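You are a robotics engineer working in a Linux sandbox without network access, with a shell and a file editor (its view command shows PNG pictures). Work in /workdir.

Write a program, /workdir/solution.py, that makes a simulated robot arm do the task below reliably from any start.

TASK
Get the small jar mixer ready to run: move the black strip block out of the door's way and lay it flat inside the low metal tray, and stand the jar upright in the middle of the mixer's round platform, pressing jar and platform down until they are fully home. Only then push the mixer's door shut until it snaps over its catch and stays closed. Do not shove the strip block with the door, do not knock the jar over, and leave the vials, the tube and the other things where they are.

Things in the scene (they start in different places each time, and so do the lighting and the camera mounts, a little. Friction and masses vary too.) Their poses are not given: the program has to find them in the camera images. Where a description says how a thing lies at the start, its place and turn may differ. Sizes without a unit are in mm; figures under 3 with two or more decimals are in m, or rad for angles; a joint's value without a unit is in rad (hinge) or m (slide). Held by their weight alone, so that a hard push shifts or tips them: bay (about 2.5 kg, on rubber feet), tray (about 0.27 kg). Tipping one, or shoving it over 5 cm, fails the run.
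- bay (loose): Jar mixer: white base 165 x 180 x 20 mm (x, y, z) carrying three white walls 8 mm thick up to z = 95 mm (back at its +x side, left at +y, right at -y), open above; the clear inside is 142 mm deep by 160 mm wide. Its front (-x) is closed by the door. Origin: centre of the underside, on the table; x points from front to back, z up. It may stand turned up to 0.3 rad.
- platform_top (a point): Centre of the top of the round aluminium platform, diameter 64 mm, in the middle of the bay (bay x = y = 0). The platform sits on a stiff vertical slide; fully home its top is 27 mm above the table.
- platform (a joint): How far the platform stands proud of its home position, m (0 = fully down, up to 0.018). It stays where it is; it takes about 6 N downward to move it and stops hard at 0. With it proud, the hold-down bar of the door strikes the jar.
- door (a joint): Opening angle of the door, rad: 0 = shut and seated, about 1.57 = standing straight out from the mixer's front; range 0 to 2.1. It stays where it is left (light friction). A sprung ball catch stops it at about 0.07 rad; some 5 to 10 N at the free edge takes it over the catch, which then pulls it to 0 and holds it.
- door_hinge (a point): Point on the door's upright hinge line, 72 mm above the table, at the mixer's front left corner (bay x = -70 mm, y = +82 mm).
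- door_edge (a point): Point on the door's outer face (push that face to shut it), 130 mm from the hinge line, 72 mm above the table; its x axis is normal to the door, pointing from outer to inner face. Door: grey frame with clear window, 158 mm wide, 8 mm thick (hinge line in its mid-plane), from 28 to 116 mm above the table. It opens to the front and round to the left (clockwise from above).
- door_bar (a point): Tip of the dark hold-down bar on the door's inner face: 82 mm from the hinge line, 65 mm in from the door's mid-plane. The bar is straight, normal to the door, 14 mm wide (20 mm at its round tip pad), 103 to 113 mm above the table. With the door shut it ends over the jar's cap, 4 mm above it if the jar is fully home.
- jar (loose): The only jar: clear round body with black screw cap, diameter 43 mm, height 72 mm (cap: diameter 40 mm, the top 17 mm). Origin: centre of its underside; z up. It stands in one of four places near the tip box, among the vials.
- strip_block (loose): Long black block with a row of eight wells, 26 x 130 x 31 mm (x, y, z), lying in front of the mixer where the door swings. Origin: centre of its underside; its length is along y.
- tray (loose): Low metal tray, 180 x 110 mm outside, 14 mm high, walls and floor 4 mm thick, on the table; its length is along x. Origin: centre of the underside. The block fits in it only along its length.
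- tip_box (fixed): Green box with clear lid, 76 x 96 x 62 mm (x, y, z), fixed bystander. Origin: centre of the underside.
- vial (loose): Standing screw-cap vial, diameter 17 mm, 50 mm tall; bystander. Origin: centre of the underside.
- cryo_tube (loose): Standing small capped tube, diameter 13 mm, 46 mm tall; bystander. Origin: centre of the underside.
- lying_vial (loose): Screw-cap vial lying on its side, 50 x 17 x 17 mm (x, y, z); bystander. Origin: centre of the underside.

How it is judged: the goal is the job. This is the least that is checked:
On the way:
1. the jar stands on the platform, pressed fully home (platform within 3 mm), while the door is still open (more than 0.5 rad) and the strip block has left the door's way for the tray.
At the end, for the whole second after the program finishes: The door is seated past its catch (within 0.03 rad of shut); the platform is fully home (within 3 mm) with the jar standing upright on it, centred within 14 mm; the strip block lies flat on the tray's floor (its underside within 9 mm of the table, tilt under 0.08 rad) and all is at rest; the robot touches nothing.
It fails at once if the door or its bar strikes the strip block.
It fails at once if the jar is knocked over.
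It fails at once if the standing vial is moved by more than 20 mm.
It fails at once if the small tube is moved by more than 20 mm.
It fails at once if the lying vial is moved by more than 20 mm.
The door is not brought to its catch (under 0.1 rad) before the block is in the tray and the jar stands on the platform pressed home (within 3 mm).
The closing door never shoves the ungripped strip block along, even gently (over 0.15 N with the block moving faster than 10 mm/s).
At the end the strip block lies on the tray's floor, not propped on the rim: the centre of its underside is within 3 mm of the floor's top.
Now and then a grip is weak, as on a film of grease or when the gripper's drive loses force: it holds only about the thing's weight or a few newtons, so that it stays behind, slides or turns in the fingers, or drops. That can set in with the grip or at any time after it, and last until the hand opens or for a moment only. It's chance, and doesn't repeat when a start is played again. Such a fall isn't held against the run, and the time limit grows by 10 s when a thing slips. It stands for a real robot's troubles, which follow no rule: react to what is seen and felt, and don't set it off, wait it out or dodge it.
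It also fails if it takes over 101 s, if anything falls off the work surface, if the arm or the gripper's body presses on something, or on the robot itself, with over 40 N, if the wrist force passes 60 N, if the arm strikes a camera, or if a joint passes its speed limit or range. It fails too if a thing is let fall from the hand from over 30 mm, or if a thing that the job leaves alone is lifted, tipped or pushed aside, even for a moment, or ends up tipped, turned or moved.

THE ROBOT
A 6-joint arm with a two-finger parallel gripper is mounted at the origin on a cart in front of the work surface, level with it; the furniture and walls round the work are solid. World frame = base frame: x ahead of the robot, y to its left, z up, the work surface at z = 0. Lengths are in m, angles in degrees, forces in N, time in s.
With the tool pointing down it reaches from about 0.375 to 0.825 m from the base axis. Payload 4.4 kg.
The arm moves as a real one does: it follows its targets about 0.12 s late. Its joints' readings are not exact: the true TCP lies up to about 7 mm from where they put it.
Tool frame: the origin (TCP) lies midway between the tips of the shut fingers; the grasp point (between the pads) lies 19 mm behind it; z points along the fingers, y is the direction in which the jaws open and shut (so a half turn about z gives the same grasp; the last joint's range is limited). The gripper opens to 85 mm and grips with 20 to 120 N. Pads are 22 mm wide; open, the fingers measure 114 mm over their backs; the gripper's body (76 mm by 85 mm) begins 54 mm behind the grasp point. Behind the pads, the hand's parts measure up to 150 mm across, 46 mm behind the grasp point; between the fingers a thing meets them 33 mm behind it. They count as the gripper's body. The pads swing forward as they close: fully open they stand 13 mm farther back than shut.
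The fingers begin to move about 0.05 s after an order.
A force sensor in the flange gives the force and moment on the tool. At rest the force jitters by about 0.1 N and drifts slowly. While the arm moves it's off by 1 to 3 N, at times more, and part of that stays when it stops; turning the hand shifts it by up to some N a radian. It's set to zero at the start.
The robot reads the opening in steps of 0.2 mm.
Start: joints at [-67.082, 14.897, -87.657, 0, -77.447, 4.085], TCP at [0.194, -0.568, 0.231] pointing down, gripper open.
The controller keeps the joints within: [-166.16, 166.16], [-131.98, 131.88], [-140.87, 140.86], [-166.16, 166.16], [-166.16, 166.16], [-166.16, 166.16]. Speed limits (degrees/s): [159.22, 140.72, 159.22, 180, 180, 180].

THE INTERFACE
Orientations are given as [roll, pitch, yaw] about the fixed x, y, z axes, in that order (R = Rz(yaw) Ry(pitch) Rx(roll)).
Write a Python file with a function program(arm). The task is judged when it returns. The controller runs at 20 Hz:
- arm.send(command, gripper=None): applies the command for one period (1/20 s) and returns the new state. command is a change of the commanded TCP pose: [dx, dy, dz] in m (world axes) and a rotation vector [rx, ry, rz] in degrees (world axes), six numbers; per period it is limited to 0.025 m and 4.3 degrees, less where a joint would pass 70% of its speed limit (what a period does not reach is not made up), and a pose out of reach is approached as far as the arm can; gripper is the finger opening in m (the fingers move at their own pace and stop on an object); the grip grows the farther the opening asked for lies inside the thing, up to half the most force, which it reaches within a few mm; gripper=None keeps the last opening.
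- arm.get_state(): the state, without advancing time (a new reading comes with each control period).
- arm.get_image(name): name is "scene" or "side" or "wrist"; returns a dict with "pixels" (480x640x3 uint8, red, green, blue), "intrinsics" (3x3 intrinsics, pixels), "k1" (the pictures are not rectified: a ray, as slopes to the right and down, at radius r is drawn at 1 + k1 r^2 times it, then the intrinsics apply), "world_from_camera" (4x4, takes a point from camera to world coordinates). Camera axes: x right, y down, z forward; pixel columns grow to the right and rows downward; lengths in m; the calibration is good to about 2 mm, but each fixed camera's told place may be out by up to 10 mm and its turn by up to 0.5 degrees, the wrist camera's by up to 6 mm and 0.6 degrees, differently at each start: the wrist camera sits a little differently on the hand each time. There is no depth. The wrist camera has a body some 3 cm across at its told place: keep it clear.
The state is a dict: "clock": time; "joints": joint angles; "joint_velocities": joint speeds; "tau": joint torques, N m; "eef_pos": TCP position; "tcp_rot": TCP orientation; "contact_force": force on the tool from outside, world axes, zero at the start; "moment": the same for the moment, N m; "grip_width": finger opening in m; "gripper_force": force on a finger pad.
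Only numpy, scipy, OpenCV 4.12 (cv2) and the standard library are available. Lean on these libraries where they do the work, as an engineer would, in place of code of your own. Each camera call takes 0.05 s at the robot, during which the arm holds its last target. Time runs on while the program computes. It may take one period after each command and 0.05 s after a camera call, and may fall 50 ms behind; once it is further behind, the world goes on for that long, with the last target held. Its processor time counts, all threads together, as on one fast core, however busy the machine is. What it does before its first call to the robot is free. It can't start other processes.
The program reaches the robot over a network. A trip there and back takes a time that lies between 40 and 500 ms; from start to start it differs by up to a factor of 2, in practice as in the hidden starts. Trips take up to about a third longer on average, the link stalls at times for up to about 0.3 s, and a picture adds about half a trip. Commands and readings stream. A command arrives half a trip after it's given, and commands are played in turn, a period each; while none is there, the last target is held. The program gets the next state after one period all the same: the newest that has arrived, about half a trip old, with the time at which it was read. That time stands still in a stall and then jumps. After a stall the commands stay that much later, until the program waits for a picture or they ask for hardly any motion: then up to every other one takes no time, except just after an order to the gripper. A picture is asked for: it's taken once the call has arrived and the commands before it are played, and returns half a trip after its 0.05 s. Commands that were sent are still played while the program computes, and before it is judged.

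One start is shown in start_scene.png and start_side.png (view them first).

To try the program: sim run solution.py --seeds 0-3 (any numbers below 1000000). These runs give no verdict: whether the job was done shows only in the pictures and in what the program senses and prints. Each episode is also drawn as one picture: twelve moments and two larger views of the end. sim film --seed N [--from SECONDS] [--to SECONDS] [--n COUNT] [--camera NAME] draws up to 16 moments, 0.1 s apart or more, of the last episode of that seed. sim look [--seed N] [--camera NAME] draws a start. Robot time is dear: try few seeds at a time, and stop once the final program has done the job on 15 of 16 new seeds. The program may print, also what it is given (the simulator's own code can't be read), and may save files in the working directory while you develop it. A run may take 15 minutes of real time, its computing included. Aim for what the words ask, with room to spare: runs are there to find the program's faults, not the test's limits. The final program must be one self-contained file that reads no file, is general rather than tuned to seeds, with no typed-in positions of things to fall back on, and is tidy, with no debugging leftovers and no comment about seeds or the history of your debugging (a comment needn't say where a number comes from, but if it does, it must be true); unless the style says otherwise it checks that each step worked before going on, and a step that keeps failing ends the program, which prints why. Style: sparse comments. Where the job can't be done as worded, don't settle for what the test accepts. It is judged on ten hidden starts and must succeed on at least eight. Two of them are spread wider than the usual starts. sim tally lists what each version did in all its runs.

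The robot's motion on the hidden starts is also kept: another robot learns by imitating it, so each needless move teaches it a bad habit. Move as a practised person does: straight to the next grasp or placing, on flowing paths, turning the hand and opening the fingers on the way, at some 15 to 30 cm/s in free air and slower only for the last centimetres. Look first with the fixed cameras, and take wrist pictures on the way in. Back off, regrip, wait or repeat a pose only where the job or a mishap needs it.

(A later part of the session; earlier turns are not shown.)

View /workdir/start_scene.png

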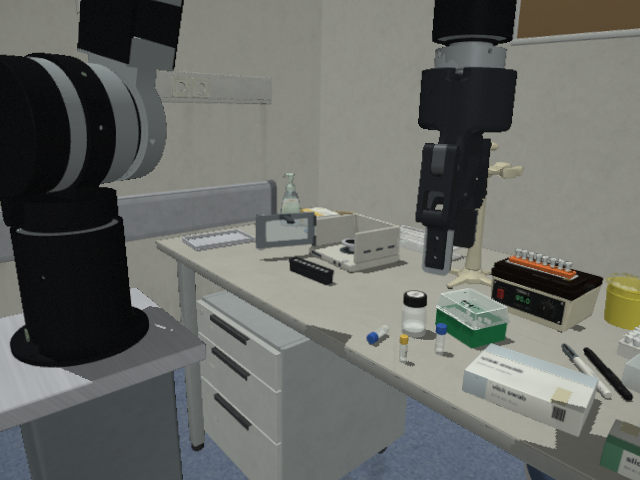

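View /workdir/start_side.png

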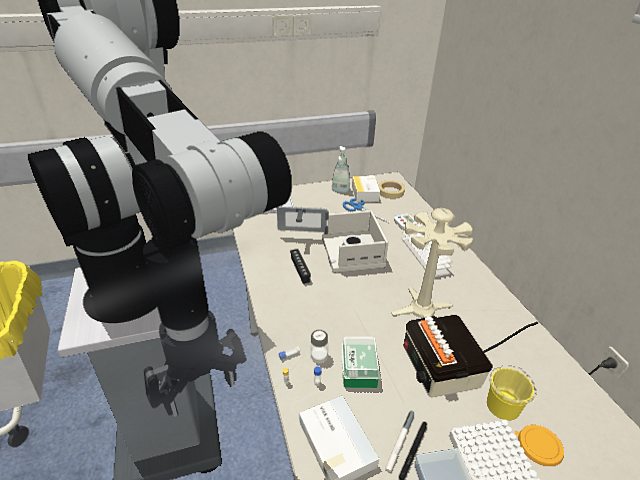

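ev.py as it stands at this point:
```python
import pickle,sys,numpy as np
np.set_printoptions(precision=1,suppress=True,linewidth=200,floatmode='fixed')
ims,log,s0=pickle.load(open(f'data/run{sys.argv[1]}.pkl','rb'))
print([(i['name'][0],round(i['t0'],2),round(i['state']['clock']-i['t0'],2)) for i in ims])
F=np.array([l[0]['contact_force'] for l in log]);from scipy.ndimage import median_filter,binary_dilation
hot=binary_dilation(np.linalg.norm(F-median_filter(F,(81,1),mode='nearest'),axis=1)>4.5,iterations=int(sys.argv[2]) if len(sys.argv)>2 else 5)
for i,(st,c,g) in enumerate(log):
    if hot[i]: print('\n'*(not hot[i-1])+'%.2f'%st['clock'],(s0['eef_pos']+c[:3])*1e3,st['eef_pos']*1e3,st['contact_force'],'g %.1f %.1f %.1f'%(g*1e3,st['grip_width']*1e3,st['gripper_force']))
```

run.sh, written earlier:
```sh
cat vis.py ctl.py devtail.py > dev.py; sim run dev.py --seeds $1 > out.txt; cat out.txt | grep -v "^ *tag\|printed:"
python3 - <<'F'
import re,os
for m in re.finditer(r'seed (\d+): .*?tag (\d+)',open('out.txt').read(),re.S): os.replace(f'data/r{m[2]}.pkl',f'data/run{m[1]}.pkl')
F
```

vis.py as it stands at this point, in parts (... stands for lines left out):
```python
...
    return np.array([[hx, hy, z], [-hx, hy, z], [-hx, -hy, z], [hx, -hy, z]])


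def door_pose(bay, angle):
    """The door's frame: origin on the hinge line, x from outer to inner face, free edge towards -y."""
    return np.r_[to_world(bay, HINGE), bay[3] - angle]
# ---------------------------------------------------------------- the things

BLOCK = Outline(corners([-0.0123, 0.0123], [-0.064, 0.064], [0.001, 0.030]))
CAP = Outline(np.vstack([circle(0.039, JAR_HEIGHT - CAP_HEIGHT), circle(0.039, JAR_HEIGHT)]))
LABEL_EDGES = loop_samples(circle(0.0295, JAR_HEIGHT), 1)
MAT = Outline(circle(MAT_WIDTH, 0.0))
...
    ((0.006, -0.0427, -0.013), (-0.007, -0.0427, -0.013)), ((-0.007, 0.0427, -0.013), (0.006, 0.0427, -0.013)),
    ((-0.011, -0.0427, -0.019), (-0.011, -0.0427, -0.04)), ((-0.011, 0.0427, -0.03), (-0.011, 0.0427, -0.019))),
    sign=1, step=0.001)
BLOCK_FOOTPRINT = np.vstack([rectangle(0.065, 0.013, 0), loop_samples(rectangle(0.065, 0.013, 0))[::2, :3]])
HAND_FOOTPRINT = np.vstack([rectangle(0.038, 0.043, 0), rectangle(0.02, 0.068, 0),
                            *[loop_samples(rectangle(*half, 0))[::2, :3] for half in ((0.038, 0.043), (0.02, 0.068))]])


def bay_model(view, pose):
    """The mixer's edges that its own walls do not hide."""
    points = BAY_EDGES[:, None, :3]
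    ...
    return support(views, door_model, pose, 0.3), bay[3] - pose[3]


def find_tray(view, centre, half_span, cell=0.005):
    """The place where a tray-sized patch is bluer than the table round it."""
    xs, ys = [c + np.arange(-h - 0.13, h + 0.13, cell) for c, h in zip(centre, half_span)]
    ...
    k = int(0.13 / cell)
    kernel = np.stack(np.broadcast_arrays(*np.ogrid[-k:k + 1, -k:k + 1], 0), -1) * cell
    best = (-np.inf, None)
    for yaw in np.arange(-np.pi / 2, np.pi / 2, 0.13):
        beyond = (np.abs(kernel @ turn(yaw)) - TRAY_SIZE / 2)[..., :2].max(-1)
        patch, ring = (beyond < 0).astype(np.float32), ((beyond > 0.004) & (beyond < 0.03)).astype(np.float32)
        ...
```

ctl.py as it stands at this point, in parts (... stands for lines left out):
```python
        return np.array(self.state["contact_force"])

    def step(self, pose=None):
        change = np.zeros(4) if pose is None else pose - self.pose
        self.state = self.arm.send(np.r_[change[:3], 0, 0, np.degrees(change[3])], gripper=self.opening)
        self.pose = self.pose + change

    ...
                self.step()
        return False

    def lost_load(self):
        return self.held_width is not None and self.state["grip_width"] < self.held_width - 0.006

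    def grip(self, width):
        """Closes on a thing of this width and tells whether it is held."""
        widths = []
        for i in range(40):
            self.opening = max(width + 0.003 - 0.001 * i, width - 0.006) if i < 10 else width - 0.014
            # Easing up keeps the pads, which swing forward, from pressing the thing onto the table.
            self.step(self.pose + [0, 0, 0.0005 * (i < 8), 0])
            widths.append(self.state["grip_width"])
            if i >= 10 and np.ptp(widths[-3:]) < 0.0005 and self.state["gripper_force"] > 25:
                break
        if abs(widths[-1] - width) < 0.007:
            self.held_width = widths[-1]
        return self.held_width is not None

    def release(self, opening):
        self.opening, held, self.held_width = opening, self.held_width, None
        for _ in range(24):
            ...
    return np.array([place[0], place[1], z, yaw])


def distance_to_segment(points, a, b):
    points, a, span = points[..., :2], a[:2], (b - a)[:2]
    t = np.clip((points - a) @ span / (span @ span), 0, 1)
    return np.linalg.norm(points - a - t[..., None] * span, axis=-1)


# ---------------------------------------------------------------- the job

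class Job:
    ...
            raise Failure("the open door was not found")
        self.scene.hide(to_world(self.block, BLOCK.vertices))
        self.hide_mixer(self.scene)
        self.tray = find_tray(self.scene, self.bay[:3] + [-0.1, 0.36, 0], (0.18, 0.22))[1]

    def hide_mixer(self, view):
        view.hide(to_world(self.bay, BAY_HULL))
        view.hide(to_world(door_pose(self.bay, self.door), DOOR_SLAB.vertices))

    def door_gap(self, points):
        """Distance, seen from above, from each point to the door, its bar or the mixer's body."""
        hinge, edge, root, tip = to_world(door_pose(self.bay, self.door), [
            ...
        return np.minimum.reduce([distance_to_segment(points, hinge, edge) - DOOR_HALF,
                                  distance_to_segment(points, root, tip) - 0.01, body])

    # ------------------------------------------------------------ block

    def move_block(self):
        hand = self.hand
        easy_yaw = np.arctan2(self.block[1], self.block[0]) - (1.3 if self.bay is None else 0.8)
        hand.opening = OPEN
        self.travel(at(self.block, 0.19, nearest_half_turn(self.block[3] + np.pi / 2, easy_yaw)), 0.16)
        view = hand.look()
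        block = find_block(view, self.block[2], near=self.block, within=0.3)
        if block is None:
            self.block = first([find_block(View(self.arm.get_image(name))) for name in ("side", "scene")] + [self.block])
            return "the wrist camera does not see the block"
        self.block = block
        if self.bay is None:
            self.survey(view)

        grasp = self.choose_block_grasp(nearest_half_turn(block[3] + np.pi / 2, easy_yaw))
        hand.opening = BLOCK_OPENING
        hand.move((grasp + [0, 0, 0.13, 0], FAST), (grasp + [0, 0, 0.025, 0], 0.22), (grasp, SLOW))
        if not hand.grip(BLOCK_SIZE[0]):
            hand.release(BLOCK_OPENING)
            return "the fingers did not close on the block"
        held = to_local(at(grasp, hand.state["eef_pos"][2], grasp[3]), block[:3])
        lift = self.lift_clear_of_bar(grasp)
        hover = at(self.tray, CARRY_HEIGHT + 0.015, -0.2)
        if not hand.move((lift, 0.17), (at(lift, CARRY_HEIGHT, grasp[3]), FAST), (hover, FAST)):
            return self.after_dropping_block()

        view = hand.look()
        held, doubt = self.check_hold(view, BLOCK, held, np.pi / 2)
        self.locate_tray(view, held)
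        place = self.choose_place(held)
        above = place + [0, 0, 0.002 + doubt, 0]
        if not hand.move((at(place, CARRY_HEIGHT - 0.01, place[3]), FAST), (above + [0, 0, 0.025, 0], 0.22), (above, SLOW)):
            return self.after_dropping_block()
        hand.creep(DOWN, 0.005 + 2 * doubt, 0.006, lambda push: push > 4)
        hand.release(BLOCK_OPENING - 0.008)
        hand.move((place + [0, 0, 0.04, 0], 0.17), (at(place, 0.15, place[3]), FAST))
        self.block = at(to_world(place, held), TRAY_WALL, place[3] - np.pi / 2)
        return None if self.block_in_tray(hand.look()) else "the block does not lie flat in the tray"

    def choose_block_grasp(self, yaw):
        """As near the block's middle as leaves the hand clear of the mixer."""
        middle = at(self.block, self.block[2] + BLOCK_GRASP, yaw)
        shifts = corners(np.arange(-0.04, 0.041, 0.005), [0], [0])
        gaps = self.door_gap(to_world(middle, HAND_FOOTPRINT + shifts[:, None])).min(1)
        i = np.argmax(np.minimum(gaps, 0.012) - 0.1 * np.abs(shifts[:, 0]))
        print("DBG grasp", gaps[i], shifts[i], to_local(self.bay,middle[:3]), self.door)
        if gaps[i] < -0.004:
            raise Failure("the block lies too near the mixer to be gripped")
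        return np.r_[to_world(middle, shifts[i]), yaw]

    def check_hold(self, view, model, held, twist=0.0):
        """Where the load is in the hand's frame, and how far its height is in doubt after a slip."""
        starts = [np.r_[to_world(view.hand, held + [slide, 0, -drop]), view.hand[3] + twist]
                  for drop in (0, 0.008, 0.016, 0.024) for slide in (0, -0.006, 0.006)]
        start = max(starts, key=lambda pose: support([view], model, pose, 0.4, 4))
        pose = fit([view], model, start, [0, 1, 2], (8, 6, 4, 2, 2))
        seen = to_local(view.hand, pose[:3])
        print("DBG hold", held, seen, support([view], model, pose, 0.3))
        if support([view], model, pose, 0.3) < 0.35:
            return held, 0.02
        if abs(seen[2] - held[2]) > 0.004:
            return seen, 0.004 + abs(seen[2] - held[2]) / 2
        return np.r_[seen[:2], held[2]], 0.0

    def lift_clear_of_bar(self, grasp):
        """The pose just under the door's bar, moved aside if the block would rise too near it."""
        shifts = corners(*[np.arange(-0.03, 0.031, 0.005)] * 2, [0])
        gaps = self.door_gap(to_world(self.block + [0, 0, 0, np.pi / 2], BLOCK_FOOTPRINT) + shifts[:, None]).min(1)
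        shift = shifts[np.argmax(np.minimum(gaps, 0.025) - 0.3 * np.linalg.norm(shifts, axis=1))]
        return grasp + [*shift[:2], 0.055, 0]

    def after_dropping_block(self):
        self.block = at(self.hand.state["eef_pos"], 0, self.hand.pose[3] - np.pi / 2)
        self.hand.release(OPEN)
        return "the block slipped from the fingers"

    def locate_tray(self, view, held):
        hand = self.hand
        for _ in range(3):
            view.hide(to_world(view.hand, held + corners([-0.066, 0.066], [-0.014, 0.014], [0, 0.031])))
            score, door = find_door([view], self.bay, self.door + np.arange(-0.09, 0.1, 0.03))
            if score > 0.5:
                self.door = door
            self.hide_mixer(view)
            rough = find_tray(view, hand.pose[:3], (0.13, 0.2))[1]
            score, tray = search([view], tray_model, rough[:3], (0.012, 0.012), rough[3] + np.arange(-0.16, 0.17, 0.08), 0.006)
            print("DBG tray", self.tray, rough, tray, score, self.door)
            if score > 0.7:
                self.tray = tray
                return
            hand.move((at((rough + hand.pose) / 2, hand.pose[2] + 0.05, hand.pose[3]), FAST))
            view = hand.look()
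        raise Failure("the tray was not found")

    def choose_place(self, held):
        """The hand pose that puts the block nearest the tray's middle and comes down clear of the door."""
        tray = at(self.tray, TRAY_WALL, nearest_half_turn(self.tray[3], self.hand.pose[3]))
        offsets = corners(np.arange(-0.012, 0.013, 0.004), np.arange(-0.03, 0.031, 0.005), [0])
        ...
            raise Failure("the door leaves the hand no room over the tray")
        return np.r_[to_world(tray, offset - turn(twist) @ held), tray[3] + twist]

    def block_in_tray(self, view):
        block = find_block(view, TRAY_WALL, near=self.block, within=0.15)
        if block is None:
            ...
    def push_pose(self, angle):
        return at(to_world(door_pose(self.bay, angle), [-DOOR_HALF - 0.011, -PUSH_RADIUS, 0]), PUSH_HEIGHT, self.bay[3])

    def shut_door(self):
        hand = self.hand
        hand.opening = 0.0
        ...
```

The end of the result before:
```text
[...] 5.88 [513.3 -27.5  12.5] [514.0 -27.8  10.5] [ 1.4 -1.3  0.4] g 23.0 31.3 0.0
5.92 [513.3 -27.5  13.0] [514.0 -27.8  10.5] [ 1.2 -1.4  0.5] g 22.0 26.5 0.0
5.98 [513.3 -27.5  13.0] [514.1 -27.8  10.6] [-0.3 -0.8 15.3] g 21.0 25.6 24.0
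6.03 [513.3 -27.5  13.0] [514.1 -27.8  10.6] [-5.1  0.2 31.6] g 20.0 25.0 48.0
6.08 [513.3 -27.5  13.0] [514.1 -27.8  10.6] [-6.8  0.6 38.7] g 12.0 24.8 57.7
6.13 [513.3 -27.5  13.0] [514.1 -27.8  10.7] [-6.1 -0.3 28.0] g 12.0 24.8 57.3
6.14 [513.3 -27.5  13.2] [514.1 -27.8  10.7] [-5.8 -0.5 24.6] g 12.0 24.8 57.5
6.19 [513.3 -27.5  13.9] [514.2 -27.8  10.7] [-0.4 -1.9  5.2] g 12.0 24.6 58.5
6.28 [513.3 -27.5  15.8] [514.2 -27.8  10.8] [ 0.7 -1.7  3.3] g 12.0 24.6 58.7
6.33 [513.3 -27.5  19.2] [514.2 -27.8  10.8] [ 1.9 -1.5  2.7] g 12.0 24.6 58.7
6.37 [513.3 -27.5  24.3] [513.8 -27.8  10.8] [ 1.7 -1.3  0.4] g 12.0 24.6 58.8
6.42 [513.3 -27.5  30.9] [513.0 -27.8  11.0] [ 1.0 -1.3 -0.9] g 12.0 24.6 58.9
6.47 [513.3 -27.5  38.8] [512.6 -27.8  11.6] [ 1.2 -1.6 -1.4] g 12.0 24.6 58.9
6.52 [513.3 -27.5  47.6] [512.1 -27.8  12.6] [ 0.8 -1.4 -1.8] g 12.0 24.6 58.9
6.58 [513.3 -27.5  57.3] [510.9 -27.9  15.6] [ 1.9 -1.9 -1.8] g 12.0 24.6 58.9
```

```bash
cd /workdir; python3 - <<'E'
s=open('vis.py').read()
a=s.index("BLOCK_FOOTPRINT");b=s.index("def bay_model")
s=s[:a]+'''
# Half sizes, seen from above in the hand's frame, of the parts that reach below the door's top.
HAND_BOXES, BLOCK_BOXES = np.array([[0.038, 0.043], [0.02, 0.068]]), np.array([[0.065, 0.013]])
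DOOR_RIM = np.vstack([loop_samples(rectangle(DOOR_HALF, DOOR_WIDTH / 2, 0) - [0, DOOR_WIDTH / 2, 0]),
                      loop_samples(rectangle(BAR_LENGTH / 2, 0.01, 0) + [BAR_LENGTH / 2, -BAR_AT, 0])])[:, :3]
WALL_RIM = loop_samples(rectangle(0.073, 0.088, 0) + [0.007, 0, 0])[::2, :3]


'''+s[b:]
s=s.replace("def find_tray(view, centre, half_span, cell=0.005):","def find_tray(view, centre, half_span, yaws, cell=0.005):").replace("for yaw in np.arange(-np.pi / 2, np.pi / 2, 0.13):","for yaw in yaws:")
s=s.replace("def door_pose",'''def clearance(places, yaw, boxes, points):
    """For each place, the gap seen from above between boxes centred there and the points; negative if they overlap."""
    local = np.abs((points - np.reshape(places, (-1, 1, 3))) @ turn(yaw)[:, :2])
    beyond = local[:, :, None] - boxes
    return (np.linalg.norm(np.maximum(beyond, 0), axis=-1) + np.minimum(beyond.max(-1), 0)).min((1, 2))


def door_pose''')
open('vis.py','w').write(s)

s=open('ctl.py').read()
a=s.index("def distance_to_segment");b=s.index("# ---------------------------------------------------------------- the job")
s=s[:a]+s[b:]
a=s.index("    def lost_load");b=s.index("    def release")
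s=s[:a]+'''    def lost_load(self):
        return self.held_width is not None and self.state["grip_width"] < self.held_width - 0.005

    def grip(self, width):
        """Closes lightly on a thing of this width and tells whether it is held.

        The pads swing forward as they squeeze, so the full grip builds up only as the hand moves off."""
        for i in range(30):
            self.opening = width - (0.0012 if i < 20 else 0.006)
            self.step(self.pose + [0, 0, 0.0006 * (i < 5), 0])
            if self.state["gripper_force"] > 12:
                break
        if -0.004 < self.state["grip_width"] - width < 0.007:
            self.held_width = self.state["grip_width"]
        return self.held_width is not None

'''+s[b:]
s=s.replace("        change = np.zeros(4) if pose is None else pose - self.pose\n","""        if self.held_width is not None:
            self.opening = self.held_width - np.clip(1.2 * (self.held_width - self.opening), 0.0007, 0.012)
        change = np.zeros(4) if pose is None else pose - self.pose
""")
s=s.replace("(0.18, 0.22))[1]","(0.18, 0.22), np.arange(-0.45, 0.46, 0.15))[1]").replace("(0.13, 0.2))[1]","(0.13, 0.2), np.arange(0, np.pi, 0.13))[1]")
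a=s.index("    def door_gap");b=s.index("    # ------------------------------------------------------------ block")
s=s[:a]+'''    def obstacles(self, door=None):
        pose = door_pose(self.bay, self.door if door is None else door)
        return np.vstack([to_world(pose, DOOR_RIM), to_world(self.bay, WALL_RIM)])

'''+s[b:]
a=s.index("    def move_block");b=s.index("    def check_hold")
s=s[:a]+'''    def move_block(self):
        hand = self.hand
        easy_yaw = np.arctan2(self.block[1], self.block[0]) - (1.3 if self.bay is None else 0.9)
        view = self.look_at_block(easy_yaw)
        if view is None:
            return "the wrist camera does not see the block"
        if self.bay is None:
            self.survey(view)
        if self.clear_tray():
            view = self.look_at_block(easy_yaw)
            if view is None:
                return "the wrist camera does not see the block"
            self.track_door([view])

        grasp = self.choose_block_grasp(nearest_half_turn(self.block[3] + np.pi / 2, easy_yaw))
        hand.opening = BLOCK_OPENING
        hand.move((grasp + [0, 0, 0.13, 0], FAST), (grasp + [0, 0, 0.025, 0], 0.22), (grasp, SLOW))
        if not hand.grip(BLOCK_SIZE[0]):
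            hand.release(BLOCK_OPENING)
            return "the fingers did not close on the block"
        held = to_local(at(grasp, hand.state["eef_pos"][2], grasp[3]), self.block[:3])
        lift = self.lift_clear_of_bar(grasp)
        hover = at(self.tray, CARRY_HEIGHT + 0.015, -0.2)
        if not hand.move((lift, 0.17), (at(lift, CARRY_HEIGHT, grasp[3]), FAST), (hover, FAST)):
            return self.after_dropping_block()

        view = hand.look()
        held, doubt = self.check_hold(view, HELD_BLOCK, held, np.pi / 2)
        self.locate_tray(view, held)
        gap, place = self.choose_place(held)
        print("DBG place", gap, to_local(self.tray, place[:3]), place[3] - self.tray[3])
        if gap < 0.005:
            self.set_block_down(at(lift, self.block[2] - held[2], grasp[3]), held, doubt)
            return "the door leaves the hand no room over the tray"
        if not self.set_block_down(place, held, doubt):
            return self.after_dropping_block()
        return None if self.block_in_tray(hand.look()) else "the block does not lie flat in the tray"

    def look_at_block(self, easy_yaw):
        self.hand.opening = OPEN
        self.travel(at(self.block, 0.19, nearest_half_turn(self.block[3] + np.pi / 2, easy_yaw)), 0.15)
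        view = self.hand.look()
        block = find_block(view, self.block[2], near=self.block, within=0.3)
        if block is None:
            self.block = first([find_block(View(self.arm.get_image(name))) for name in ("side", "scene")] + [self.block])
            return None
        self.block = block
        return view

    def clear_tray(self):
        """Swings the door part of the way in if it stands over the tray; tells whether it did."""
        print("DBG predicted gap", self.choose_place(np.zeros(3))[0])
        if self.choose_place(np.zeros(3))[0] > 0.015:
            return False
        angle = self.door
        while angle > 1.35 and self.choose_place(np.zeros(3), angle)[0] < 0.025:
            angle -= 0.1
        if angle == self.door:
            return False
        angle -= 0.04
        end = self.push_pose(angle)
        self.hand.opening = 0.0
        self.hand.move(*self.door_sweep(angle, 0.08), (end, 0.03))
        self.hand.move((self.push_pose(angle + 0.08) + [0, 0, 0.03, 0], 0.15), (at(end, 0.15, end[3]), FAST))
        self.door = angle
        return True

    def track_door(self, views):
        score, angle = find_door(views, self.bay, self.door + np.arange(-0.15, 0.16, 0.03))
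        print("DBG track", self.door, angle, score)
        if score > 0.45:
            self.door = angle

    def set_block_down(self, place, held, doubt):
        hand = self.hand
        above = place + [0, 0, 0.002 + doubt, 0]
        if not hand.move((at(place, CARRY_HEIGHT - 0.005, place[3]), FAST), (above + [0, 0, 0.025, 0], 0.2), (above, SLOW)):
            return False
        hand.creep(DOWN, 0.005 + 2 * doubt, 0.006, lambda push: push > 4)
        hand.release(BLOCK_SIZE[0] + 0.014)
        hand.move((place + [0, 0, 0.04, 0], 0.15), (at(place, 0.15, place[3]), FAST))
        self.block = np.r_[to_world(place, held), place[3] - np.pi / 2]
        return True

    def choose_block_grasp(self, yaw):
        """As near the block's middle as leaves the hand clear of the mixer."""
        shifts = corners(np.arange(-0.04, 0.041, 0.005), [0], [0])
        places = to_world(at(self.block, self.block[2] + BLOCK_GRASP, yaw), shifts)
        gaps = clearance(places, yaw, HAND_BOXES, self.obstacles())
        i = np.argmax(np.minimum(gaps, 0.012) - 0.1 * np.abs(shifts[:, 0]))
        print("DBG grasp", gaps[i], shifts[i], to_local(self.bay, places[i]), self.door)
        if gaps[i] < 0:
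            raise Failure("the block lies too near the mixer to be gripped")
        return np.r_[places[i], yaw]

'''+s[b:]
s=s.replace("gaps = self.door_gap(to_world(self.block + [0, 0, 0, np.pi / 2], BLOCK_FOOTPRINT) + shifts[:, None]).min(1)","gaps = clearance(self.block[:3] + shifts, grasp[3], BLOCK_BOXES, self.obstacles())")
s=s.replace('''            score, door = find_door([view], self.bay, self.door + np.arange(-0.09, 0.1, 0.03))
            if score > 0.5:
                self.door = door
''','''            self.track_door([view])
''')
a=s.index("    def choose_place");b=s.index("    def block_in_tray")
s=s[:a]+'''    def choose_place(self, held, door=None):
        """The gap to the door and the hand pose for laying the block as near the tray's middle as the door allows."""
        tray = at(self.tray, TRAY_WALL, nearest_half_turn(self.tray[3], 0))
        points = self.obstacles(door)
        points = points[np.argsort(np.linalg.norm(points - tray[:3], axis=1))[:60]]
        offsets = corners(np.arange(-0.012, 0.013, 0.006), np.arange(-0.03, 0.031, 0.005), [0])
        choices = []
        for twist in np.arange(-0.3, 0.31, 0.15):
            reach = np.abs(turn(twist)[:2, :2]) @ BLOCK_BOXES[0]
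            fitting = offsets[(np.abs(offsets[:, :2]) + reach < TRAY_SIZE[:2] / 2 - TRAY_WALL - 0.007).all(1)]
            yaw, blocks = tray[3] + twist, to_world(tray, fitting)
            hands = blocks - turn(yaw) @ held
            gaps = np.minimum(clearance(blocks, yaw, BLOCK_BOXES, points), clearance(hands, yaw, HAND_BOXES, points))
            worth = np.minimum(gaps, 0.027) - 0.1 * np.linalg.norm(fitting, axis=1) - 0.01 * abs(twist)
            choices += [(w, gap, np.r_[place, yaw]) for w, gap, place in zip(worth, gaps, hands)]
        return max(choices, key=lambda c: c[0])[1:]

'''+s[b:]
a=s.index("    def shut_door");b=s.index("        inward =")
s=s[:a]+'''    def door_sweep(self, angle, speed):
        """Legs that bring the fingers down behind the door and swing it nearly to the angle."""
        start = self.push_pose(self.door + 0.22)
        arc = np.linspace(self.door + 0.06, angle + 0.06, 16)
        return [(start + [0, 0, 0.055, 0], FAST), (start, 0.15)] + [(self.push_pose(a), speed) for a in arc]

    def shut_door(self):
        hand = self.hand
        hand.opening = 0.0
        hand.move(*self.door_sweep(0.1, 0.16), (self.push_pose(0.09), SLOW), (self.push_pose(0.03), 0.02))
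'''+s[b:]
s=s.replace("> 0.004:\n            return seen","> 0.006:\n            return seen")
open('ctl.py','w').write(s)
s=open('vis.py').read()
s=s.replace("CAP = Outline","HELD_BLOCK = Outline(corners([-0.0128, 0.0128], [-0.0645, 0.0645], [0.001, 0.030]))\nCAP = Outline")
open('vis.py','w').write(s)
E
bash run.sh 6; python3 ev.py 6 7
```

```text
seed 6: ran (37.33 s, 0.46 s of it while the program computed)
  peaks (forces smoothed over 0.04 s; joint_speed as a share of its limit): {'wrist_N': 41.95, 'joint_speed': 0.35}
    DBG predicted gap 0.008568081160657251
    DBG track 1.6413733832804334 1.5993652127434614 0.7739305306994727
    DBG grasp 0.029909577098055626 [-0.  0.  0.] [-0.1666 -0.0756  0.009 ] 1.5993652127434614
    DBG hold [ 0.      0.     -0.0108] [ 0.     -0.     -0.0118] 0.8846559696095556
    DBG track 1.5993652127434614 1.6206276593903854 0.6543321793090638
    DBG tray [0.455  0.2258 0.     0.3   ] [0.465  0.2258 0.     0.26  ] [0.4672 0.2262 0.     0.2471] 0.9159680542743895 1.6206276593903854
    DBG place 0.02747729396396087 [0.012  0.015  0.0148] 8.326672684688674e-17
    DBG block [0.0124 0.0157 0.004 ] -1.5641934516974105 1.0 [ 0.4756  0.2445  0.0051 -1.3181]
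    DBG hold [ 0.      0.     -0.0431] [-0.0032  0.0002 -0.0478] 1.0
    DBG bay [ 0.685   0.0358  0.     -0.0738] [0.684  0.0364 0.0385 0.    ] [ 0.6839  0.0366  0.     -0.0685] 0.7792268405768795
    DBG jar [0.001  0.0002 0.0222] True
    DBG door [ 0.0035  0.0002 -0.0029  0.0305] 0.43367077829377854 0.03983916491278605 0.07030514649379907 [ 0.0044 -0.0004  0.     -0.0305]
seed 6 drawn, picture: /workdir/pics/film_15_6.png
1 run
[('w', 0.0, 0.17), ('s', 0.17, 0.24), ('s', 0.41, 0.2), ('w', 3.38, 0.42), ('w', 9.81, 0.28), ('w', 14.38, 0.51), ('w', 18.91, 0.31), ('w', 21.43, 0.36), ('w', 25.51, 0.27), ('w', 29.47, 0.26), ('w', 35.71, 0.27)]

11.64 [513.3 -27.3  10.2] [514.2 -27.7  14.0] [ 1.5 -2.0  0.7] g 24.8 52.0 0.0
11.69 [513.3 -27.3  10.8] [514.3 -27.7  12.6] [ 2.3 -2.1  0.7] g 24.8 52.0 0.0
11.74 [513.3 -27.3  11.4] [514.2 -27.7  11.6] [ 1.7 -1.2  0.7] g 24.8 52.0 0.0
11.78 [513.3 -27.3  12.0] [514.1 -27.7  11.1] [ 1.9 -1.5  0.5] g 24.8 50.6 0.0
11.82 [513.3 -27.3  12.0] [513.9 -27.7  10.8] [ 1.5 -1.7  0.3] g 24.8 46.0 0.0
11.89 [513.3 -27.3  12.0] [513.9 -27.7  10.7] [ 1.3 -1.4  0.1] g 24.8 35.0 0.0
11.94 [513.3 -27.3  12.0] [513.9 -27.7  10.7] [ 1.3 -1.5  0.1] g 24.8 27.5 0.0
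11.97 [513.3 -27.3  12.0] [513.9 -27.7  10.8] [-1.9 -1.4 16.2] g 24.8 25.4 26.6
12.03 [513.3 -27.3  12.2] [513.9 -27.7  10.8] [-2.1 -0.7 19.5] g 24.7 25.4 28.8
12.07 [513.3 -27.3  12.9] [513.9 -27.7  10.8] [-2.1 -0.9 19.5] g 24.5 25.4 28.8
12.12 [513.3 -27.3  14.8] [513.9 -27.7  10.8] [-2.1 -0.8 19.6] g 24.4 25.4 28.8
12.16 [513.3 -27.3  18.2] [513.9 -27.7  10.8] [-2.1 -0.8 19.4] g 24.2 25.4 28.8
12.22 [513.3 -27.3  23.3] [513.9 -27.7  10.8] [-2.3 -0.7 21.2] g 23.9 25.4 30.5
12.22 [513.3 -27.3  29.9] [513.9 -27.7  10.8] [-2.3 -0.7 21.2] g 23.6 25.4 30.5
12.22 [513.3 -27.3  37.8] [513.9 -27.7  10.8] [-2.3 -0.7 21.2] g 23.2 25.4 30.5
12.38 [513.3 -27.3  46.5] [514.0 -27.7  10.9] [ 0.3 -1.6  1.8] g 22.8 25.0 40.4
12.43 [513.3 -27.3  56.2] [513.4 -27.7  11.8] [ 1.8 -1.3 -0.6] g 22.3 25.0 42.9
12.48 [513.3 -27.3  66.7] [512.5 -27.8  13.1] [ 1.4 -1.3 -0.6] g 21.7 25.0 42.9
12.53 [513.3 -27.3  78.4] [512.0 -27.8  14.9] [ 2.0 -1.8 -0.6] g 20.9 24.8 48.6
12.57 [513.3 -27.3  91.1] [510.9 -27.8  17.1] [ 1.7 -1.7 -1.5] g 20.0 24.8 55.4
12.62 [513.3 -27.3 104.5] [509.5 -27.9  20.4] [ 2.2 -3.4 -1.6] g 19.0 24.6 59.2
12.69 [513.2 -27.1 118.1] [507.1 -27.9  29.3] [-0.5 -1.7 -1.8] g 17.7 24.6 59.2

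17.05 [475.1 243.7  14.4] [475.9 243.9  18.0] [-5.3 -2.1 -0.6] g 13.4 24.6 59.3
17.23 [475.1 243.7  14.4] [475.6 243.7  16.7] [-5.8 -1.6 -0.5] g 13.4 24.6 59.3
17.27 [475.1 243.7  14.1] [475.5 243.7  16.3] [-5.7 -1.3 -0.6] g 13.4 24.6 59.3
17.32 [475.1 243.7  13.8] [475.3 243.6  15.9] [-5.8 -1.3 -1.1] g 13.4 24.6 59.3
17.36 [475.1 243.7  13.5] [475.2 243.5  15.6] [-5.6 -1.3 -0.6] g 13.4 24.6 59.3
17.43 [475.1 243.7  13.2] [475.2 243.5  15.2] [-5.2 -1.1 -0.5] g 13.4 24.6 59.3
17.47 [475.1 243.7  12.9] [475.2 243.5  15.0] [-5.1 -1.6 -0.8] g 13.4 24.6 59.3
17.52 [475.1 243.7  12.6] [475.2 243.5  14.9] [-6.4 -2.5  6.7] g 13.4 24.6 60.2
17.57 [475.1 243.7  14.4] [475.2 243.5  14.9] [-6.8 -3.0 16.6] g 13.4 24.6 61.5
17.61 [475.1 243.7  14.4] [475.2 243.4  14.8] [-7.1 -3.2 18.0] g 40.0 24.6 61.7
17.68 [475.1 243.7  14.4] [475.2 243.4  14.8] [-7.9 -3.6 22.9] g 40.0 24.6 62.3
17.72 [475.1 243.7  14.4] [475.2 243.5  14.8] [-12.1  -5.3  33.1] g 40.0 24.6 63.7
17.75 [475.1 243.7  14.4] [475.2 243.5  14.8] [-13.3  -5.5  39.6] g 40.0 24.6 64.5
17.82 [475.1 243.7  14.4] [475.3 243.5  14.7] [-5.0 -1.1 16.7] g 40.0 25.2 38.2
17.87 [475.1 243.7  14.4] [475.3 243.6  14.6] [-4.1 -1.3  0.9] g 40.0 30.6 0.0
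17.93 [475.1 243.7  14.5] [475.3 243.6  14.6] [-4.9 -1.8  0.7] g 40.0 39.0 0.0
17.98 [475.1 243.7  15.2] [475.3 243.6  14.6] [-5.2 -1.6  0.1] g 40.0 39.9 0.0
18.01 [475.1 243.7  16.8] [475.3 243.6  14.6] [-5.2 -1.5  0.2] g 40.0 39.9 0.0
18.06 [475.1 243.7  19.8] [475.3 243.6  14.6] [-5.2 -1.5  0.2] g 40.0 39.9 0.0
18.12 [475.1 243.7  24.3] [475.3 243.6  14.6] [-5.2 -1.7 -0.0] g 40.0 39.9 0.0
18.17 [475.1 243.7  30.3] [475.3 243.6  14.6] [-5.2 -1.5  0.2] g 40.0 39.9 0.0

23.04 [ 471.5 -253.5   42.6] [ 473.0 -253.9   47.4] [-4.2 -1.1  0.7] g 38.8 64.0 0.0
23.10 [ 471.5 -253.5   43.2] [ 472.7 -253.7   45.4] [-4.6 -0.9  0.1] g 38.8 64.0 0.0
23.14 [ 471.5 -253.5   43.8] [ 472.5 -253.6   44.3] [-4.9 -1.0 -0.5] g 38.8 64.0 0.0
23.21 [ 471.5 -253.5   44.4] [ 472.1 -253.6   43.3] [-4.2 -1.2  0.7] g 38.8 63.4 0.0
23.27 [ 471.5 -253.5   45.0] [ 471.8 -253.8   43.0] [-4.8 -1.1  0.5] g 38.8 55.8 0.0
23.30 [ 471.5 -253.5   45.0] [ 471.8 -253.9   43.0] [-5.1 -1.2  0.6] g 38.8 50.8 0.0
23.36 [ 471.5 -253.5   45.0] [ 471.7 -254.0   43.0] [-4.9 -1.5  0.7] g 38.8 42.0 0.0
23.42 [ 471.5 -253.5   45.0] [ 471.8 -254.1   43.1] [-4.6 -0.8 17.6] g 38.8 39.5 30.4
23.46 [ 471.5 -253.5   45.2] [ 471.8 -254.0   43.1] [-4.2 -0.7 17.8] g 38.7 39.5 30.6
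23.52 [ 471.5 -253.5   46.1] [ 471.8 -254.0   43.1] [-4.6 -0.8 17.5] g 38.5 39.5 30.6
23.56 [ 471.5 -253.5   48.3] [ 471.8 -254.0   43.1] [-4.5 -0.8 17.5] g 38.3 39.5 30.6
23.61 [ 471.5 -253.5   52.3] [ 471.8 -254.1   43.1] [-4.7 -0.7 18.9] g 38.0 39.3 32.6
23.66 [ 471.5 -253.5   58.3] [ 471.8 -254.1   43.1] [-4.6 -0.4 20.8] g 37.7 39.3 36.2
23.72 [ 471.5 -253.5   66.1] [ 471.8 -254.1   43.2] [-5.0 -0.3 19.7] g 37.3 39.2 41.6
23.77 [ 471.5 -253.5   75.2] [ 471.8 -254.0   43.4] [-4.7 -1.4 -1.7] g 36.9 39.0 46.7
23.81 [ 471.5 -253.5   85.0] [ 470.9 -253.7   44.2] [-4.4 -0.5 -2.2] g 36.4 39.0 52.0
23.86 [ 471.6 -253.3   95.0] [ 468.7 -252.7   46.2] [-5.5 -0.5 -2.4] g 35.7 38.8 59.8
23.89 [ 472.0 -252.7  105.0] [ 467.1 -252.0   48.5] [-5.2 -0.9 -2.6] g 35.0 38.6 60.0
23.93 [ 473.0 -251.1  115.0] [ 465.6 -251.3   51.7] [-4.6 -0.6 -2.6] g 34.1 38.6 60.0
24.02 [ 474.9 -248.1  125.0] [ 464.6 -250.8   65.9] [-2.7  0.6 -3.1] g 33.0 38.6 60.0
24.07 [ 477.9 -243.5  135.0] [ 465.9 -251.4   76.5] [-4.3 -0.5 -1.6] g 31.7 38.6 60.0

27.87 [687.1  36.2  69.9] [687.8  36.1  72.7] [-5.3 -0.8  1.8] g 27.5 38.8 60.4
27.92 [687.1  36.2  69.6] [687.7  36.1  72.4] [-4.9 -0.6  1.9] g 27.5 38.8 60.4
27.97 [687.1  36.2  69.4] [687.6  36.1  72.1] [-4.4 -0.8  1.8] g 27.5 38.8 60.4
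28.01 [687.1  36.2  69.1] [687.4  36.1  71.9] [-3.8 -0.6  1.9] g 27.5 38.8 60.4
28.07 [687.1  36.2  68.9] [687.2  36.1  71.3] [-4.2 -0.8  2.1] g 27.5 38.8 60.4
28.12 [687.1  36.2  68.6] [687.2  36.1  70.9] [-4.5 -1.0  2.2] g 27.5 38.8 60.4
28.18 [687.1  36.2  68.4] [687.1  36.1  70.4] [-3.9 -0.7  2.7] g 27.5 38.8 60.4
28.23 [687.1  36.2  68.1] [687.1  36.1  69.9] [-3.9 -0.5  5.7] g 27.5 38.8 60.8
28.25 [687.1  36.2  67.9] [687.1  36.0  69.8] [-4.0 -0.3 14.0] g 27.5 38.8 61.5
28.29 [687.1  36.2  69.3] [687.2  36.1  69.7] [-3.9 -0.1 22.9] g 27.5 38.8 62.5
28.35 [687.1  36.2  69.3] [687.3  36.1  69.7] [-4.4 -0.3 23.2] g 64.0 38.8 62.6
28.42 [687.1  36.2  69.3] [687.4  36.1  69.7] [-5.3 -0.6 23.0] g 64.0 38.8 62.6
28.47 [687.1  36.2  69.3] [687.5  36.1  69.7] [-5.6 -0.9 23.0] g 64.0 38.8 62.6
28.51 [687.1  36.2  69.3] [687.5  36.1  69.7] [-5.5 -0.8 23.0] g 64.0 38.8 62.6
28.55 [687.1  36.2  69.3] [687.3  36.1  69.4] [-5.1 -0.8 -0.9] g 64.0 42.2 0.0
28.62 [687.1  36.2  69.3] [687.4  36.1  69.5] [-4.3 -1.1  0.4] g 64.0 53.1 0.0
28.68 [687.1  36.2  69.5] [687.4  36.1  69.5] [-4.3 -1.1  0.0] g 64.0 60.5 0.0
28.73 [687.1  36.2  70.4] [687.4  36.1  69.5] [-4.5 -1.0  0.0] g 64.0 63.8 0.0
28.77 [687.1  36.2  72.6] [687.4  36.1  69.5] [-4.3 -1.1 -0.1] g 64.0 64.0 0.0
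28.81 [687.1  36.2  76.6] [687.4  36.1  69.5] [-4.4 -1.1  0.1] g 64.0 64.0 0.0
28.86 [687.0  36.3  82.6] [687.4  36.1  69.5] [-4.4 -1.1  0.1] g 64.0 64.0 0.0

32.63 [588.5   1.3  92.0] [574.8   5.3  90.3] [-4.4  0.9  0.5] g 0.0 -0.0 0.2
32.68 [589.4   1.1  92.0] [579.4   3.4  90.1] [-4.0 -0.5 -0.4] g 0.0 -0.0 0.2
32.73 [590.3   0.8  92.0] [582.7   2.2  89.9] [-5.2  0.7 -0.3] g 0.0 -0.0 0.2
32.77 [591.1   0.6  92.0] [584.4   1.7  89.8] [-4.4 -0.4 -0.1] g 0.0 -0.0 0.2
32.80 [591.7   0.5  92.0] [585.6   1.4  89.8] [-4.0  0.5 -1.3] g 0.0 -0.0 0.2
32.86 [592.1   0.4  92.0] [587.0   1.2  90.2] [-4.8  0.4 -0.5] g 0.0 0.0 0.2
32.93 [592.3   0.3  92.0] [588.0   1.1  91.3] [-8.8  1.1 -4.9] g 0.0 -0.0 2.2
32.98 [592.4   0.3  92.0] [588.4   1.0  92.1] [-12.1   2.0  -8.3] g 0.0 -0.0 3.8
33.03 [592.5   0.3  92.0] [589.0   0.9  92.8] [-12.6   0.2  -8.3] g 0.0 0.0 3.9
33.08 [592.5   0.3  92.0] [589.7   0.8  93.2] [-12.3  -0.9  -8.0] g 0.0 0.0 3.9
33.13 [592.7   0.3  92.0] [590.5   0.6  93.5] [-12.7  -1.3  -8.1] g 0.0 0.0 3.9
33.18 [593.0   0.3  92.0] [590.9   0.4  93.6] [-13.5  -1.0  -8.2] g 0.0 0.0 4.1
33.22 [593.2   0.2  92.0] [591.1   0.4  93.5] [-13.7  -1.4  -7.8] g 0.0 0.0 4.2
33.28 [593.5   0.2  92.0] [591.2   0.3  93.2] [-15.2  -0.9  -1.3] g 0.0 0.0 4.9
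33.33 [593.7   0.2  92.0] [591.2   0.3  93.2] [-16.1  -1.0  -0.0] g 0.0 0.0 5.5
33.37 [594.0   0.2  92.0] [591.3   0.3  93.2] [-16.6  -1.1  -1.3] g 0.0 0.0 5.8
33.42 [594.2   0.2  92.0] [591.4   0.3  93.3] [-16.8  -1.0  -3.7] g 0.0 0.0 5.8
33.48 [594.5   0.2  92.0] [591.6   0.2  93.4] [-15.4  -2.1  -4.5] g 0.0 0.0 5.2
33.52 [594.7   0.1  92.0] [591.8   0.2  93.4] [-15.7  -2.3  -4.3] g 0.0 0.0 5.4
33.58 [595.0   0.1  92.0] [592.2   0.1  93.4] [-16.3  -3.1  -3.7] g 0.0 0.0 5.5
33.62 [595.2   0.1  92.0] [592.5   0.1  93.3] [-16.9  -3.5  -3.4] g 0.0 0.0 5.7
33.67 [595.5   0.1  92.0] [592.8   0.1  93.3] [-17.5  -3.5  -3.0] g 0.0 0.0 5.8
33.73 [595.7   0.1  92.0] [593.2   0.0  93.3] [-17.4  -3.5  -2.3] g 0.0 0.0 5.9
33.77 [596.0   0.1  92.0] [593.3   0.0  93.3] [-15.7  -2.9  -2.8] g 0.0 0.0 5.1
33.79 [596.2   0.0  92.0] [593.3  -0.0  93.3] [-16.2  -2.7  -2.7] g 0.0 0.0 5.3
33.88 [596.5   0.0  92.0] [593.4  -0.0  93.3] [-17.4  -3.4  -2.0] g 0.0 0.0 6.0
33.93 [596.7   0.0  92.0] [593.8  -0.1  93.3] [-17.4  -3.5  -1.5] g 0.0 0.0 6.0
33.98 [597.0  -0.0  92.0] [594.0  -0.1  93.3] [-17.1  -2.9  -1.9] g 0.0 0.0 5.9
34.01 [597.2  -0.0  92.0] [594.2  -0.1  93.3] [-16.8  -3.4  -2.3] g 0.0 0.0 5.8
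34.06 [597.5  -0.0  92.0] [594.6  -0.1  93.3] [-16.7  -3.5  -2.6] g 0.0 0.0 5.7

34.43 [599.2  -0.2  92.0] [596.1  -0.3  93.3] [-17.2  -3.0  -2.5] g 0.0 0.0 6.3
34.48 [599.5  -0.2  92.0] [596.3  -0.3  93.3] [-17.3  -2.7  -2.3] g 0.0 0.0 6.2
34.53 [599.5  -0.2  92.0] [596.7  -0.3  93.3] [-16.4  -3.0  -3.4] g 0.0 0.0 5.8
34.58 [599.5  -0.2  92.0] [597.0  -0.3  93.3] [-16.5  -3.4  -3.8] g 0.0 0.0 5.6
34.62 [599.5  -0.2  92.0] [597.2  -0.3  93.3] [-16.3  -3.4  -4.1] g 0.0 0.0 5.5
34.68 [599.5  -0.2  92.0] [597.6  -0.3  93.3] [-16.3  -3.2  -4.2] g 0.0 0.0 5.6
34.72 [599.5  -0.2  92.0] [597.8  -0.3  93.3] [-16.6  -3.3  -3.5] g 0.0 0.0 5.6
34.77 [599.5  -0.2  92.0] [598.0  -0.4  93.3] [-17.4  -4.0  -3.0] g 0.0 0.0 5.9
34.82 [599.4  -0.2  92.0] [598.1  -0.4  93.2] [-18.5  -3.9  -1.8] g 0.0 0.0 6.2
34.87 [599.0  -0.1  92.2] [598.1  -0.4  93.2] [-18.7  -3.8  -1.5] g 0.0 0.0 6.3
34.92 [597.9   0.1  92.5] [598.1  -0.4  93.2] [-18.7  -3.9  -1.6] g 0.0 0.0 6.3
34.94 [596.1   0.4  93.2] [598.1  -0.4  93.2] [-18.4  -4.0  -1.6] g 0.0 0.0 6.3
35.02 [593.6   0.8  94.7] [598.1  -0.4  93.2] [-18.7  -4.0  -1.4] g 0.0 0.0 6.3
35.07 [590.8   1.3  97.4] [598.1  -0.4  93.2] [-18.6  -3.9  -1.5] g 0.0 0.0 6.3
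35.12 [588.1   1.8 101.7] [598.1  -0.4  93.2] [-18.5  -3.9  -1.5] g 0.0 0.0 6.3
35.17 [586.3   2.3 107.8] [598.1  -0.4  93.2] [-18.4  -3.8  -1.5] g 0.0 0.0 6.3
35.23 [585.8   3.2 115.6] [598.2  -0.3  93.5] [-12.4  -2.1  -8.5] g 0.0 0.0 3.7
35.27 [586.9   4.7 124.7] [597.8  -0.4  94.3] [-6.5 -0.4 -1.8] g 0.0 0.0 0.6
35.33 [589.6   7.1 134.6] [596.1  -0.5  96.0] [-3.5  0.1 -0.4] g 0.0 0.0 0.0
35.37 [593.5  10.2 144.4] [593.1  -0.7  98.4] [-4.2 -1.0 -1.0] g 0.0 0.0 0.0
35.43 [597.7  13.7 153.2] [587.9  -0.8 105.0] [-4.3 -0.8 -1.7] g 0.0 0.0 0.0
35.47 [601.7  16.9 160.2] [586.1  -0.4 110.0] [-5.6 -1.3 -0.9] g 0.0 0.0 0.0
35.52 [604.7  19.3 165.2] [583.8   1.2 120.2] [-4.3 -1.0 -1.8] g 0.0 0.0 0.0
35.58 [606.6  20.8 168.1] [583.7   3.7 131.7] [-4.1 -1.7 -2.2] g 0.0 0.0 0.0
```

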